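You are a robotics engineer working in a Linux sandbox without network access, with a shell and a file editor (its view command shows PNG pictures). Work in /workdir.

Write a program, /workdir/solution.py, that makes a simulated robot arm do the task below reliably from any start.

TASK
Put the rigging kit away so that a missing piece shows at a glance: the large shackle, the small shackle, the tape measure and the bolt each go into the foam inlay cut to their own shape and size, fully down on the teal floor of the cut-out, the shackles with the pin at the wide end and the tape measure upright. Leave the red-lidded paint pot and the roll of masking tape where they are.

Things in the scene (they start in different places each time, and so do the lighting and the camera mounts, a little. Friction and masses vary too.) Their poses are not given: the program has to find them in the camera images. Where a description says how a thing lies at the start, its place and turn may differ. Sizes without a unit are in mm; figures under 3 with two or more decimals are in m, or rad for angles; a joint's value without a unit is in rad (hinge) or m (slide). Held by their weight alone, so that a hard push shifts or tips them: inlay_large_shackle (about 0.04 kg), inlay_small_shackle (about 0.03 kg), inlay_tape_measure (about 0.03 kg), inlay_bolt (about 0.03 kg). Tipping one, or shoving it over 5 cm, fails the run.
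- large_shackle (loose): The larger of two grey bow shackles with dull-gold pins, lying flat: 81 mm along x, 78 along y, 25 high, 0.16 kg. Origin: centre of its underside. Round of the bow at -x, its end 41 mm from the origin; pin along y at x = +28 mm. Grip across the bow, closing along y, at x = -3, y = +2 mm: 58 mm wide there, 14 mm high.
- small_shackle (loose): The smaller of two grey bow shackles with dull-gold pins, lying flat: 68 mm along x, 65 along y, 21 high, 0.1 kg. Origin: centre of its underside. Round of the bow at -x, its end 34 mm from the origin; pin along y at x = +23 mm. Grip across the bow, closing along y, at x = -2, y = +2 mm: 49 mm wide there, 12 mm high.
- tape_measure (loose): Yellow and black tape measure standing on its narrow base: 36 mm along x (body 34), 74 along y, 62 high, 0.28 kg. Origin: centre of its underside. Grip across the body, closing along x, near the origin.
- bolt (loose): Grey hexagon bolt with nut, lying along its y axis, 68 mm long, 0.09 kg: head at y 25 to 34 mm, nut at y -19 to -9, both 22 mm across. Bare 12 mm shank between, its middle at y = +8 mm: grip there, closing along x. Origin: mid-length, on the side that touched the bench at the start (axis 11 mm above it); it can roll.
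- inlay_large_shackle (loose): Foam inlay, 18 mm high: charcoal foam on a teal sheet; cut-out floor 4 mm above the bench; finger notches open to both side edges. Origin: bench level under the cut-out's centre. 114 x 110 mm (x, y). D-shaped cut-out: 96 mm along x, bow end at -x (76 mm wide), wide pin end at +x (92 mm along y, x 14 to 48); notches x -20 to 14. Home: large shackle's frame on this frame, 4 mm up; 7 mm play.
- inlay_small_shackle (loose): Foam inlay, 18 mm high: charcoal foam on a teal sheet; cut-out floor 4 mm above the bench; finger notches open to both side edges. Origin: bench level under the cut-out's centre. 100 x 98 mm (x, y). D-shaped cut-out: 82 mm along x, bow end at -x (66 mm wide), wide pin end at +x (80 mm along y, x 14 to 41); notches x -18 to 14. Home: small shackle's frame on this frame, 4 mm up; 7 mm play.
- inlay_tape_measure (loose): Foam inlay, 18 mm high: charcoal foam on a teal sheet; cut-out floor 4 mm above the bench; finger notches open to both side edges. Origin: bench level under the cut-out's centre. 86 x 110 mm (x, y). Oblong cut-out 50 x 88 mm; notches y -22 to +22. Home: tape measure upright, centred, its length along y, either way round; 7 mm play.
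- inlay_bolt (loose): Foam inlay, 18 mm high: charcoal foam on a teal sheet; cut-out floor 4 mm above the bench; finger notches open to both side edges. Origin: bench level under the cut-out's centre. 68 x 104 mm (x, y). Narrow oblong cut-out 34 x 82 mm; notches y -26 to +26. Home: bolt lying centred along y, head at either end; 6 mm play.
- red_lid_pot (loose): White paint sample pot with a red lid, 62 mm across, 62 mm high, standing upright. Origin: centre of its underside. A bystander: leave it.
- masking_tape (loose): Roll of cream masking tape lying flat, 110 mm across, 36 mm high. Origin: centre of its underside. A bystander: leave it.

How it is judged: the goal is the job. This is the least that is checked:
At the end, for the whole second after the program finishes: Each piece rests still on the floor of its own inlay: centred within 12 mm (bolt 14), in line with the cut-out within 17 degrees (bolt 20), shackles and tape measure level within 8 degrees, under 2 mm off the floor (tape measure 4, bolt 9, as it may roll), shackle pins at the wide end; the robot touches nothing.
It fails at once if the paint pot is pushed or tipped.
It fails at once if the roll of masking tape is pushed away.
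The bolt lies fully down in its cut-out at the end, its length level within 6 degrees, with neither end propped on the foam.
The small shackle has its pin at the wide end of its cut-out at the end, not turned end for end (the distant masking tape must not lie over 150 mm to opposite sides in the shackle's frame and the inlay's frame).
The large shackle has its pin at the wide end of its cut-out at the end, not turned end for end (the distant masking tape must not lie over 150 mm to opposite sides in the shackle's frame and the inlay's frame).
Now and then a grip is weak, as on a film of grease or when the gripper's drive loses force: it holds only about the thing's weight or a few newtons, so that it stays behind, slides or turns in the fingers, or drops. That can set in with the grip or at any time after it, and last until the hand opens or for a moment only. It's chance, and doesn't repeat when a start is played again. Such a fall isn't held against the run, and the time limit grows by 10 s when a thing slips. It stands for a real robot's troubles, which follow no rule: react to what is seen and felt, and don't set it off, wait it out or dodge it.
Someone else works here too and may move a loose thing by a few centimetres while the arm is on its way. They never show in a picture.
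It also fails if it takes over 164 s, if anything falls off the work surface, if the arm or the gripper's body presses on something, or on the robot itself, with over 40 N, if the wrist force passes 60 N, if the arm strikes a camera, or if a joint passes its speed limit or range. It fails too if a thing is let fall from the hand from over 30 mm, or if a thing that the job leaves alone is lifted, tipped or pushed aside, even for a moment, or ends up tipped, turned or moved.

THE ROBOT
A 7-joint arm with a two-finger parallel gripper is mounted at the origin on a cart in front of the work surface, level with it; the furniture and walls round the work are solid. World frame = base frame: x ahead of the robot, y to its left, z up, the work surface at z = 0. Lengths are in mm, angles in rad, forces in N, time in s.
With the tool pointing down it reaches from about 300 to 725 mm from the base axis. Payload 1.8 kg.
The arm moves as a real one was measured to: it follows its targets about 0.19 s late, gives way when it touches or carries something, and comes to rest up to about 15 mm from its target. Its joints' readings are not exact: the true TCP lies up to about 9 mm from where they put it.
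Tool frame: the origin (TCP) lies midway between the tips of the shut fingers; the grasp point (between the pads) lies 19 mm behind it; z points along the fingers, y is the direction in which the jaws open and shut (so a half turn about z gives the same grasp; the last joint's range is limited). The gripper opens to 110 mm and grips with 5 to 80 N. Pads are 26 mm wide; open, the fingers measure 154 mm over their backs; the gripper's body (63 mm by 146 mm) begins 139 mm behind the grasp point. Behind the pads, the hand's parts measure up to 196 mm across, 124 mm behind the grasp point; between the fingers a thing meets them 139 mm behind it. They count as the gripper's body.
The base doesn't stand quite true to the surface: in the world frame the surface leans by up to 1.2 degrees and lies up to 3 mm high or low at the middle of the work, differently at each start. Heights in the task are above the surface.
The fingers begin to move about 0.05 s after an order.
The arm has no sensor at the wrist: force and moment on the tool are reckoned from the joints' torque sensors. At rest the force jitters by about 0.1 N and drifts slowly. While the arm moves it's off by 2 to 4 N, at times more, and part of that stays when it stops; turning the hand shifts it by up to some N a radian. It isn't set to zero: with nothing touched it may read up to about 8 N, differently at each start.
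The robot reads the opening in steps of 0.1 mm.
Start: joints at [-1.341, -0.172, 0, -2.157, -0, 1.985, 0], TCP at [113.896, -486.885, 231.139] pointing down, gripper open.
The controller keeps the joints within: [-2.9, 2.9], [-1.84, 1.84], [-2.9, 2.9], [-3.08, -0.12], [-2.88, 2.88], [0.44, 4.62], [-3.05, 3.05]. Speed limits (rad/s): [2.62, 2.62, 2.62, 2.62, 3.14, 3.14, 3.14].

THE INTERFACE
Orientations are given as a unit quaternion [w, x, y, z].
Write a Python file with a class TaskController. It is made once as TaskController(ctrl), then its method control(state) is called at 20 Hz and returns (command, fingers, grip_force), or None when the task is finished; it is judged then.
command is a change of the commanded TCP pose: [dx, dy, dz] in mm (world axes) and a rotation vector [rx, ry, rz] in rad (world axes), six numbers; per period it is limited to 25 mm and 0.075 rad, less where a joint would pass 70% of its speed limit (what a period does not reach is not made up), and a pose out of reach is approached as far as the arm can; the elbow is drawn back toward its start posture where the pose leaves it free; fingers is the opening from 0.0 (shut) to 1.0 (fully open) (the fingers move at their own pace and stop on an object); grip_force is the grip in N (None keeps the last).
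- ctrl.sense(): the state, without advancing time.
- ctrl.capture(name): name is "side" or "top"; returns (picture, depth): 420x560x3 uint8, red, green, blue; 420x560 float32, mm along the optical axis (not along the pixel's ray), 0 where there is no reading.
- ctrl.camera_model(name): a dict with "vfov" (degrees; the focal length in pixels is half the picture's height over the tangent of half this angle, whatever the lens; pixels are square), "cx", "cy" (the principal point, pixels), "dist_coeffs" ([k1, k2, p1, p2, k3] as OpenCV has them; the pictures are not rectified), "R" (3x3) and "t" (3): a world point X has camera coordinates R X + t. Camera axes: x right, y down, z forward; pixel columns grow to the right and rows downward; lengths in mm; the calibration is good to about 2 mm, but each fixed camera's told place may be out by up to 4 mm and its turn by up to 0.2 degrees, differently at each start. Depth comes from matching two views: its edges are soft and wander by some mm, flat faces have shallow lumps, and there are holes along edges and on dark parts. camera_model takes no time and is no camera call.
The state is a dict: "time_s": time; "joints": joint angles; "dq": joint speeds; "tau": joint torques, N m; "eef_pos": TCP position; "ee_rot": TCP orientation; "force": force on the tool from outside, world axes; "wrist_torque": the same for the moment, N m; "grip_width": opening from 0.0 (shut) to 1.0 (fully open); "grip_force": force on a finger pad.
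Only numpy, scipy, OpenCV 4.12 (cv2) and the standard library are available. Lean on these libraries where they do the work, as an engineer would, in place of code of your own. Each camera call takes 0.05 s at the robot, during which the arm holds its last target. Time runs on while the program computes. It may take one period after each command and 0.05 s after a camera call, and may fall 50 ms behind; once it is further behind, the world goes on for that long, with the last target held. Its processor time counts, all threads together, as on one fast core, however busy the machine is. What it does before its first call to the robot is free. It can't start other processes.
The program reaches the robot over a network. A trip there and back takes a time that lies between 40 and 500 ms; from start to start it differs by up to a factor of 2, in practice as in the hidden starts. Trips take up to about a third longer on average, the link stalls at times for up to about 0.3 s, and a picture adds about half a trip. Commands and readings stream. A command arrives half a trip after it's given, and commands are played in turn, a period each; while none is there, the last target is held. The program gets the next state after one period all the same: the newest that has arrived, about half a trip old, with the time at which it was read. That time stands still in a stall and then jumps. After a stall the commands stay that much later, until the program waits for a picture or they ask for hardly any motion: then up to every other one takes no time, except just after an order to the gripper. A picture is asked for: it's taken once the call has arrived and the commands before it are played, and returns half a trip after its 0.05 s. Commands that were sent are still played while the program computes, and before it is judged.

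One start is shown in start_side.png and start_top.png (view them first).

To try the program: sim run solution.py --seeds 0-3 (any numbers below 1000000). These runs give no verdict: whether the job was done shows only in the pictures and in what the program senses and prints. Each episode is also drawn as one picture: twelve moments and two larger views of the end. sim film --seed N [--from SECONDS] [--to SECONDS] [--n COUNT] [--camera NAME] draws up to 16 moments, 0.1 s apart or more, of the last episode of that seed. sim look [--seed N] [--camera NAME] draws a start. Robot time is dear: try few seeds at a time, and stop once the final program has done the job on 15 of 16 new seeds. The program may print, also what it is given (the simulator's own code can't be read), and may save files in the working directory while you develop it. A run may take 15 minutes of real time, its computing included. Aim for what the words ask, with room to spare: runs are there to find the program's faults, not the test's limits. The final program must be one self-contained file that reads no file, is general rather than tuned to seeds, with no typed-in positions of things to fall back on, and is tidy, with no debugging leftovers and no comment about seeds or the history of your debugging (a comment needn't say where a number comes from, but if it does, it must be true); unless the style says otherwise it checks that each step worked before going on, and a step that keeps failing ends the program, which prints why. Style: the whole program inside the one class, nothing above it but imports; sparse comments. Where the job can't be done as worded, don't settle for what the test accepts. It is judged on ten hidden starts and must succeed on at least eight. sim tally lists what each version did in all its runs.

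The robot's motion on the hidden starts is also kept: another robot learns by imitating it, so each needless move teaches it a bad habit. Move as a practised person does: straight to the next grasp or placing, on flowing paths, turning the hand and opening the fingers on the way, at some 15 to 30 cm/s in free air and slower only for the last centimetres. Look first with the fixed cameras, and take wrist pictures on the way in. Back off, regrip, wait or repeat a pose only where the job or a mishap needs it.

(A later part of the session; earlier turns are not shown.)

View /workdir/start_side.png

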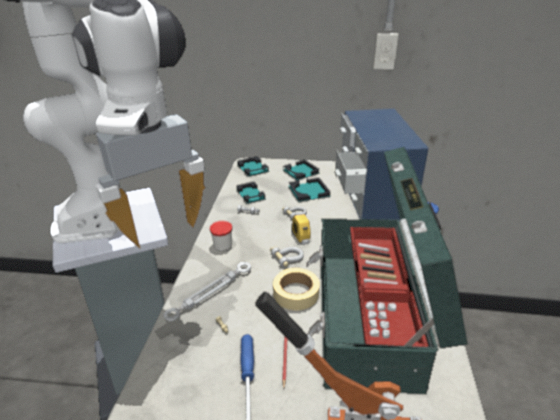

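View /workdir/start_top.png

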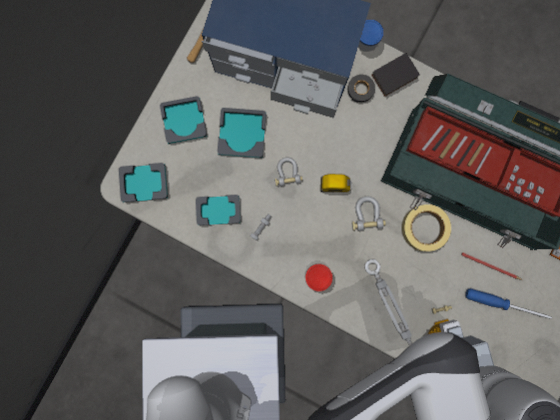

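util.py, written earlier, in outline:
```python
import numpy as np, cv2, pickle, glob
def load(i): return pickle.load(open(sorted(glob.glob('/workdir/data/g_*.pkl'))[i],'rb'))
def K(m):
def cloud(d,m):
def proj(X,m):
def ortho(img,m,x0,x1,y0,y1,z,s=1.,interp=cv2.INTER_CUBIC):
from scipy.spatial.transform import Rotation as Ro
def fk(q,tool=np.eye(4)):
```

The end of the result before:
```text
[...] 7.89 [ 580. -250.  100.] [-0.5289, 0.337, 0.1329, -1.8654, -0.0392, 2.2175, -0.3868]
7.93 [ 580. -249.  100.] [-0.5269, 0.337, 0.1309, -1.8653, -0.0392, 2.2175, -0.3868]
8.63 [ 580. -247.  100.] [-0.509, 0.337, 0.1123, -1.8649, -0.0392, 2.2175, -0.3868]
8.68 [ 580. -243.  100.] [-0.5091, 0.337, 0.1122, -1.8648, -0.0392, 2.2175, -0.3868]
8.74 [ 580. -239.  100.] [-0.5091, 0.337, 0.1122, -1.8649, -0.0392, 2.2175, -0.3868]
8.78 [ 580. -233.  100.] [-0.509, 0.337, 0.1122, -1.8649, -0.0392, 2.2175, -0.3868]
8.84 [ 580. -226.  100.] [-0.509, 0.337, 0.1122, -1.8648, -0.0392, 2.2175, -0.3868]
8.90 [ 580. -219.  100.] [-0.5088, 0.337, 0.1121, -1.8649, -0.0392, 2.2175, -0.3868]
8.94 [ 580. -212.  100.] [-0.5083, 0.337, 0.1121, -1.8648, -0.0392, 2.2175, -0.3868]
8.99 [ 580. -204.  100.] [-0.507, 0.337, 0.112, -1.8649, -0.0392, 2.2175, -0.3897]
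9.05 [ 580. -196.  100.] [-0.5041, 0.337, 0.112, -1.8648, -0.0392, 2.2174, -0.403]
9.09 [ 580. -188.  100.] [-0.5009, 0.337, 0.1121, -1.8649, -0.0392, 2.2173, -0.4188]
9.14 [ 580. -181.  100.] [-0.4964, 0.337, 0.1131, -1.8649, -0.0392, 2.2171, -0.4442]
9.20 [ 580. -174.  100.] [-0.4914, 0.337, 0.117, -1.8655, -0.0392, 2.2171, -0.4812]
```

```bash
cd /workdir; cat > ident.py <<'E'
from util import *
from scipy.optimize import least_squares
tool=np.eye(4); tool[2,3]=348.3
d=pickle.load(open(sorted(glob.glob('data/e_*'))[0],'rb')); L=d['log']
q0=np.array([-1.341, -0.172, 0, -2.157, -0, 1.985, 0])
t=np.array([l[0]['time_s'] for l in L]); Q=np.array([l[0]['joints'] for l in L])
def qcmd(k,w):
    q=Q[0].copy(); out=[]
    for st,p,qq,f in L:
        R=Ro.from_quat(qq).as_matrix()
        for it in range(2):
            T,J=fk(q,tool); J[:3]/=1000; e=np.r_[(p-T[:3,3])/1000,Ro.from_matrix(R@T[:3,:3].T).as_rotvec()]
            Ji=np.linalg.pinv(J); q=q+Ji@e
            if it==0: q=q+k*(np.eye(7)-Ji@J)@(w*(q0-q))
        out.append(q)
    return np.array(out)
if __name__=='__main__':
  ends=np.where(np.diff(t)>.45)[0]; print(ends)
  for k,w in ((.05,[0,0,1,0,0,0,0]),(.05,[0,1,1,1,1,1,0])):
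    C=qcmd(k,np.array(w)); print(k,w)
    print((Q[ends]-C[ends-1])*1000)
E
python3 ident.py
```

```text
[  0  45  88 122 161 200 240 281 316 373 408 449 486]
0.05 [0, 0, 1, 0, 0, 0, 0]
[[-1274.218   -49.112   -22.331   370.803    -4.122  -417.899    47.452]
 [  -51.728     0.44     55.045    12.826    -5.454   -24.52     14.768]
 [  -81.489    -8.291    84.769    -4.909    12.475   -12.713    12.221]
 [  -57.568    -2.534    62.793   -15.171   -11.376    28.784     2.183]
 [  -62.147    28.733    68.97     32.407   -16.241   -15.019    27.829]
 [  -59.238    23.963    56.732    29.656    -8.304   -24.823   -13.61 ]
 [  -89.732    -6.407    86.134    -0.978     7.461   -15.777   -14.925]
 [  -39.109    -4.409    42.641   -14.909   -14.816    27.413    23.57 ]
 [   -6.888    28.457     7.427    32.15    -25.784     5.057    20.926]
 [  -37.983    26.409    43.831    26.236   -23.213     6.097    28.891]
 [  -31.435    -8.382    32.857   -19.761   -31.988    27.765    14.356]
 [  -36.925    23.051    33.268    28.595   -19.995   -23.946    -3.368]
 [   39.136    27.895   -34.171    18.235    -8.444    19.323    20.12 ]]
0.05 [0, 1, 1, 1, 1, 1, 0]
[[-1275.869   -49.116   -20.667   370.803    -3.817  -417.9      47.228]
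 [  -54.008     0.408    57.269    12.827    -5.037   -24.525    14.449]
 [  -82.723    -8.288    86.004    -4.909    12.444   -12.713    12.243]
 [  -69.161    -2.291    75.462   -15.147   -16.558    28.695     5.538]
 [  -79.601    29.116    87.343    32.436   -21.987   -15.126    31.712]
 [  -67.455    23.911    65.009    29.659    -6.867   -24.832   -14.67 ]
 [  -93.009    -6.403    89.406    -0.978     7.402   -15.777   -14.882]
 [  -48.107    -4.309    52.635   -14.894   -20.903    27.36     27.382]
 [   -6.919    28.457     7.461    32.15    -25.803     5.057    20.938]
 [  -70.614    27.616    79.41     26.416   -43.878     5.481    42.086]
 [  -63.507    -7.528    68.494   -19.628   -53.73     27.308    27.965]
 [  -54.35     23.058    50.669    28.595   -20.306   -23.946    -3.143]
 [   33.133    27.946   -28.12     18.233    -7.332    19.332    19.3  ]]
```

```bash
cd /workdir; cat > ident2.py <<'E'
from ident import *
import sys
ends=np.where(np.diff(t)>.45)[0]
P=np.array([l[1] for l in L]); RR=Ro.from_quat([l[2] for l in L]).as_matrix()
def qcmd(k,w):
    q=q0.copy(); out=[]; T0=fk(q0,tool)[0]; Tm=pose(L[0][0]); dp=T0[:3,3]-Tm[:3,3]; dR=Tm[:3,:3].T@T0[:3,:3]
    for p,R in zip(P,RR):
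        for it in range(2):
            T,J=fk(q,tool); J[:3]/=1000; E=R@dR@T[:3,:3].T; e=np.r_[(p+dp-T[:3,3])/1000,(E[2,1]-E[1,2])/2,(E[0,2]-E[2,0])/2,(E[1,0]-E[0,1])/2]
            Ji=J.T@np.linalg.inv(J@J.T); q=q+Ji@e
            if it==0: q=q+k*(np.eye(7)-Ji@J)@(w*(q0-q))
        out.append(q)
    return np.array(out)
seg=np.searchsorted(ends,np.arange(len(t)),side='right'); seg[0]=1
cache={}
def sim(x):
    key=tuple(x[:3])
    if key not in cache: cache[key]=qcmd(x[0],np.array([x[1],0,1,0,x[2],0,0]))
    C=cache[key]; b,dd,tau,t2=x[3:10],x[10:17],x[17:24],x[24]; de=x[25:]
    tp=np.zeros(len(t))
    for s in range(1,seg.max()+1):
        i=np.where(seg==s)[0]; tp[i]=t[i[1]]+de[s-1]+.05*(i-i[1])
    tp=np.maximum.accumulate(tp)
    tt=np.arange(0,t[-1]+.1,.0125); Ci=np.array([np.interp(tt,tp,C[:,j]) for j in range(7)]).T
    q=Q[0].copy(); v=np.zeros(7); out=np.zeros((len(tt),7)); a=1-np.exp(-.0125/t2)
    for n in range(len(tt)):
        e=Ci[n]+b-q; v+=a*((e-np.clip(e,-dd,dd))/tau-v); q=q+v*.0125; out[n]=q
    return np.array([np.interp(t,tt,out[:,j]) for j in range(7)]).T,C
x0=np.r_[.03,0,0,np.zeros(7),np.ones(7)*.018,np.ones(7)*.15,.03,np.ones(seg.max())*.25]
r=least_squares(lambda x:(sim(x)[0]-Q).ravel()*1000,x0,loss='soft_l1',f_scale=1,x_scale=.01,diff_step=None,max_nfev=25)
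x=r.x; print(x[:3],'\nb',x[3:10]*1000,'\nd',x[10:17]*1000,'\ntau',x[17:24],x[24],x[25:])
S,C=sim(x); print(np.std(S-Q,0)*1000); print((S-Q)[ends]*1000); print((Q[ends]-C[ends-1])*1000)
for i in ends: print(fk(S[i],tool)[0][:3,3]-fk(Q[i],tool)[0][:3,3])
E
time python3 ident2.py
```

```text
[ 0.034 -0.019  0.009] 
b [-4.783  8.079  3.685  5.449  0.443  3.077  0.774] 
d [ 6.557 19.978  6.28  23.242 18.818 29.11  14.527] 
tau [0.156 0.21  0.152 0.217 0.153 0.176 0.195] 0.07782543494629882 [0.261 0.259 0.274 0.241 0.304 0.271 0.288 0.257 0.274 0.248 0.283 0.262 0.274]
[8.113 6.174 6.513 7.435 4.162 6.651 5.758]
[[  0.      0.      0.      0.      0.      0.      0.   ]
 [  2.174 -11.97   -7.379  14.658   1.491  -0.377  -8.789]
 [  5.276  -0.756  -8.908 -13.094   2.307 -12.22    5.941]
 [ -2.333  -2.862   1.17    0.834  -6.59   -0.438   8.341]
 [ -3.972   2.178   0.199  -4.854  -0.454  -0.062   3.717]
 [  6.391   3.852  -3.624  -2.643   2.962   0.33    1.473]
 [ 18.14   -1.203 -15.408 -10.646  -0.334  -9.652   7.254]
 [  6.671  -1.757  -8.379   2.574   7.454  -0.408   2.077]
 [  5.245   1.113   0.948  -1.964   8.327  -0.415  -7.382]
 [ -2.761   1.134  -0.169   1.486  -0.36   -0.421   3.414]
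 [ -6.631   1.235   8.697   2.428  -5.087  -0.233  -1.784]
 [  3.868   5.023   0.582  -2.33   -1.711   1.304  -4.064]
 [ -5.498  -0.026   1.88    3.282  -0.592  13.868   2.526]]
[[-1296.275   -51.768    -1.474   369.994    -0.218  -417.678    42.989]
 [  -28.094    -0.217    31.354    13.599    -9.303   -24.278    16.972]
 [  -38.897    -9.875    40.794    -4.633    15.207   -12.633     8.779]
 [  -24.642    -4.954    25.59    -15.437     4.984    29.824    -9.648]
 [  -25.265    26.628    28.345    33.129    -1.06    -15.37     15.775]
 [  -31.489    21.707    27.389    28.965   -12.798   -24.57    -11.907]
 [  -53.622    -9.646    49.029    -2.662     7.96    -15.285   -16.532]
 [  -25.529    -7.294    26.618   -17.236    -5.532    29.19     16.755]
 [   -9.936    26.15      9.721    30.469   -27.149     6.493    20.627]
 [  -25.058    24.916    27.814    27.374   -10.928     4.691    18.933]
 [  -17.089   -10.487    14.895   -19.891   -18.237    27.335     3.661]
 [  -27.426    20.734    21.467    28.356   -16.346   -25.269    -8.823]
 [   15.251    27.031   -12.568    19.723    -1.524    16.918    12.319]]
[0. 0. 0.]
[ 3.938 -8.351 12.469]
[-10.547   4.276  -6.093]
[ 0.008 -2.478  2.159]
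[-3.493 -1.37  -3.421]
[-2.138  2.225 -2.757]
[-9.473 -1.525 -4.247]
[1.668 0.122 2.095]
[-1.461  5.762 -1.634]
[ 0.297 -1.999 -0.134]
[0.843 1.03  0.497]
[-2.884  1.231 -3.118]
[ 6.634 -2.031  2.68 ]

real	0m38.988s
user	0m45.238s
sys	0m0.168s
```

```bash
cd /workdir; cat >> util.py <<'E'
def plot(rows,fn,W=1700,H=190):
    cols=[(200,0,0),(0,0,220),(0,150,0),(0,0,0),(200,0,200),(0,150,200)]; ims=[]
    for name,series in rows:
        im=np.full((H,W,3),255,np.uint8); xs=np.concatenate([s[0] for s in series]); ys=np.concatenate([s[1] for s in series])
        x0,x1,y0,y1=xs.min(),xs.max(),ys.min(),ys.max()+1e-9
        X=lambda x:(x-x0)/(x1-x0)*(W-1); Y=lambda y:H-6-(y-y0)/(y1-y0)*(H-12)
        for g in np.arange(np.ceil(x0),x1): cv2.line(im,(int(X(g)),0),(int(X(g)),H),(225,)*3); cv2.putText(im,'%d'%g,(int(X(g)),H-3),0,.35,(90,)*3)
        if y0<0<y1: cv2.line(im,(0,int(Y(0))),(W,int(Y(0))),(170,)*3)
        for s,c in zip(series,cols): cv2.polylines(im,[np.int32(np.c_[X(np.asarray(s[0])),Y(np.asarray(s[1]))]*16)],False,c,1,cv2.LINE_AA,4)
        cv2.putText(im,'%s [%.3g, %.3g]'%(name,y0,y1),(5,14),0,.5,(0,0,0)); im[-1]=0; ims.append(im)
    cv2.imwrite(fn,np.vstack(ims))
E
sed -i '/^r=least/,$d' ident2.py; cat > p1.py <<'E'
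from ident2 import *
C=qcmd(.025,np.array([0,0,1,0,0,0,0]))
tp=np.zeros(len(t))
for s in range(1,seg.max()+1):
    i=np.where(seg==s)[0]; tp[i]=t[i[1]]+.27+.05*(i-i[1])
tp=np.maximum.accumulate(tp)
n=290
plot([('j%d'%(j+1),[(t[:n],Q[:n,j]),(tp[:n]+.19,C[:n,j])]) for j in range(7)],'a.png',H=230)
E
python3 p1.py
```

View /workdir/a.png

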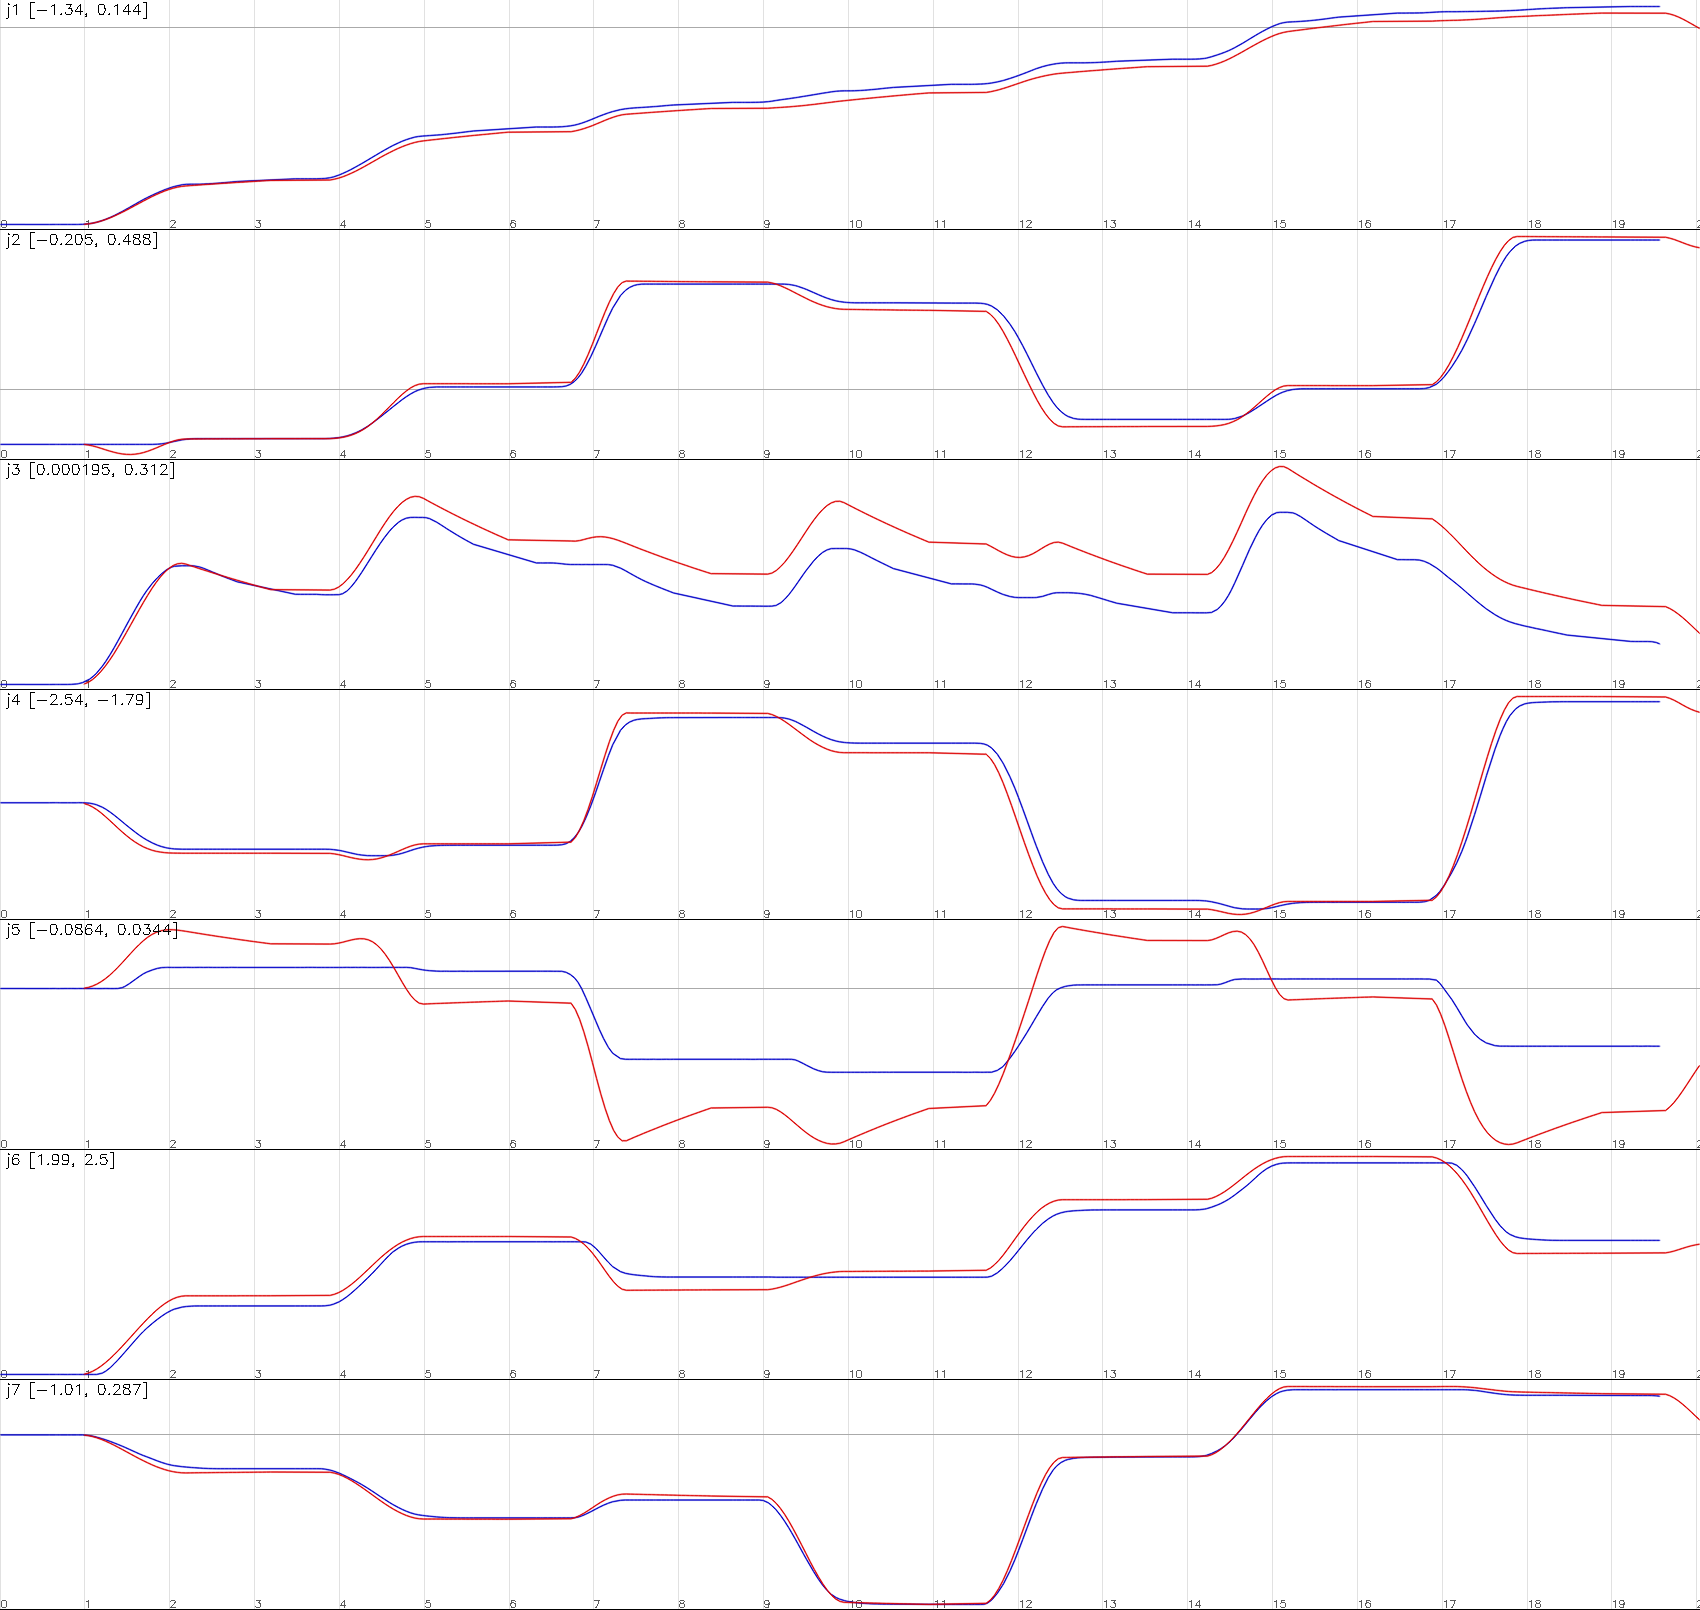

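```bash
cd /workdir; cat > ident3.py <<'E'
from ident2 import *
import sys
dt=.0125; tt=np.arange(0,t[-1]+.1,dt)
Qi=np.array([np.interp(tt,t,Q[:,j]) for j in range(7)]).T
def jac(q,L):
    T=np.eye(4);T[2,3]=L;J=fk(q,T)[1];J[:3]/=1000;return J
JT=np.array([jac(q,348.3) for q in Qi]); JF=np.array([jac(q,107) for q in Qi])
cache={}
def cmd(k,de):
    if k not in cache: cache[k]=qcmd(k,np.array([0,0,1,0,0,0,0]))
    C=cache[k]; tp=np.zeros(len(t))
    for s in range(1,seg.max()+1):
        i=np.where(seg==s)[0]; tp[i]=t[i[1]]+de[s-1]+.05*(i-i[1])
    tp=np.maximum.accumulate(tp)
    return np.array([np.interp(tt,tp,C[:,j]) for j in range(7)]).T
names=dict(k=[.04],Kq=[40,30,50,25,35,25,10],Kx=[600,15],Dq=[4,6,5,5,3,2,1],Dx=[37,2],f=[.6]*7,b=[0]*7,L=[.1],M=[5,.3],de=[.25]*seg.max())
x0=np.concatenate([np.array(v,float) for v in names.values()]); o=np.cumsum([0]+[len(v) for v in names.values()]); sl={k:slice(a,b) for k,a,b in zip(names,o,o[1:])}
def sim(X):
    B=len(X); g=lambda k:X[:,sl[k]]
    C=np.array([cmd(x[0],x[sl['de']]) for x in X]); q=np.tile(Q[0],(B,1)); v=q*0; out=[]; I=np.eye(7); f=g('f'); fr=q*0
    for n in range(len(tt)):
        Jv=JF[n,:3]+g('L')[:,:,None]*(JT[n,:3]-JF[n,:3]); A=Jv.transpose(0,2,1)@Jv; W=JF[n,3:].T@JF[n,3:]
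        Km=g('Kq')[:,None]*I+g('Kx')[:,:1,None]*A+g('Kx')[:,1:,None]*W
        Dm=g('Dq')[:,None]*I+g('Dx')[:,:1,None]*A+g('Dx')[:,1:,None]*W
        Mm=g('M')[:,:1,None]*(JF[n,:3].T@JF[n,:3])+g('M')[:,1:,None]*I
        H=Mm/dt+Dm+Km*dt; r=(Km@(C[:,n]-q)[...,None]+Mm@v[...,None]/dt)[...,0]+g('b')
        for it in range(3):
            for j in range(7):
                u=r[:,j]-(H[:,j]*v).sum(1)+H[:,j,j]*v[:,j]; v[:,j]=(u-np.clip(u,-f[:,j],f[:,j]))/H[:,j,j]
        q=q+v*dt; out.append(q)
    out=np.array(out); i=(t/dt).astype(int); w=(t/dt-i)[:,None,None]
    return (out[i]*(1-w)+out[i+1]*w).transpose(1,0,2)
sc=np.where(x0==0,.1,np.abs(x0)); sc[sl['L']]=.5
wt=1/(1+np.linalg.norm(np.gradient(Q,axis=0),axis=1)/.01)[:,None]
def res(X): return np.c_[((sim(X)-Q)*wt*1000).reshape(len(X),-1),(X-x0)/sc*3]
def jf(x):
    R=res(np.vstack([x,x+np.diag(sc*.01)])); return ((R[1:]-R[0])/(sc*.01)[:,None]).T
r=least_squares(lambda x:res(x[None])[0],x0,jf,x_scale=sc,loss='soft_l1',max_nfev=30)
for k in names: print(k,r.x[sl[k]])
S=sim(r.x[None])[0]; print(np.std(S-Q,0)*1000); print((S-Q)[ends]*1000)
for i in ends: print(fk(S[i],tool)[0][:3,3]-fk(Q[i],tool)[0][:3,3])
E
time OMP_NUM_THREADS=1 python3 ident3.py
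```

```text
k [0.04]
Kq [12.356 15.25  33.692  8.259 25.463 16.804 16.309]
Kx [336.941  19.66 ]
Dq [2.85  4.008 3.234 3.351 3.525 0.642 2.054]
Dx [34.363  3.235]
f [0.447 0.614 0.547 0.461 0.735 0.66  0.509]
b [ 0.054  0.176 -0.018  0.319 -0.01   0.101 -0.013]
L [-0.078]
M [4.104 0.16 ]
de [0.31  0.315 0.291 0.289 0.343 0.331 0.309 0.296 0.313 0.261 0.28  0.314 0.316]
[8.565 2.246 9.396 2.635 3.484 1.57  3.308]
[[  0.      0.      0.      0.      0.      0.      0.   ]
 [ -1.044   0.237  -2.824  -0.026   3.702  -0.291  -3.373]
 [  8.094  -1.245  -9.516  -0.554  -1.249   0.215   0.192]
 [  1.236   0.046  -3.568  -1.395   3.911  -0.766  -1.924]
 [ -1.766  -1.056   1.35    0.85    2.561  -0.491  -1.245]
 [ -2.667   0.558  -0.234   0.959   0.239  -0.553  -2.274]
 [  8.633  -2.856  -7.726  -1.735   0.209   0.086   2.661]
 [ -0.559   2.913   2.277   0.772   2.368  -0.046   0.03 ]
 [  0.748  -0.085  -1.123   0.099  -0.685  -0.051   0.684]
 [ -8.017  -0.064  10.309   0.093  -1.764  -0.057   3.637]
 [-20.471   2.343  22.841  -0.919  -6.491   0.131   3.185]
 [-18.119   0.349  17.692   0.591  -0.355   0.662  -0.444]
 [ -0.351   0.042   2.307  -0.444  -0.485   0.549  -0.633]]
[0. 0. 0.]
[-0.767 -0.425 -0.129]
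[-0.462 -0.946  0.394]
[-1.233 -0.26  -0.814]
[0.574 0.183 1.003]
[ 0.067 -1.268  0.089]
[-0.278  0.21   0.643]
[-0.796  1.658 -1.52 ]
[ 0.055 -0.453  0.101]
[0.279 1.77  0.498]
[-1.07   1.566 -1.193]
[0.503 0.072 0.138]
[-0.039  0.766 -0.14 ]
/workdir/ident3.py:29: RuntimeWarning: overflow encountered in add
  u=r[:,j]-(H[:,j]*v).sum(1)+H[:,j,j]*v[:,j]; v[:,j]=(u-np.clip(u,-f[:,j],f[:,j]))/H[:,j,j]
numpy/_core/_methods.py:51: RuntimeWarning: invalid value encountered in reduce
  return umr_sum(a, axis, dtype, out, keepdims, initial, where)

real	1m15.208s
user	1m14.298s
sys	0m0.840s
```

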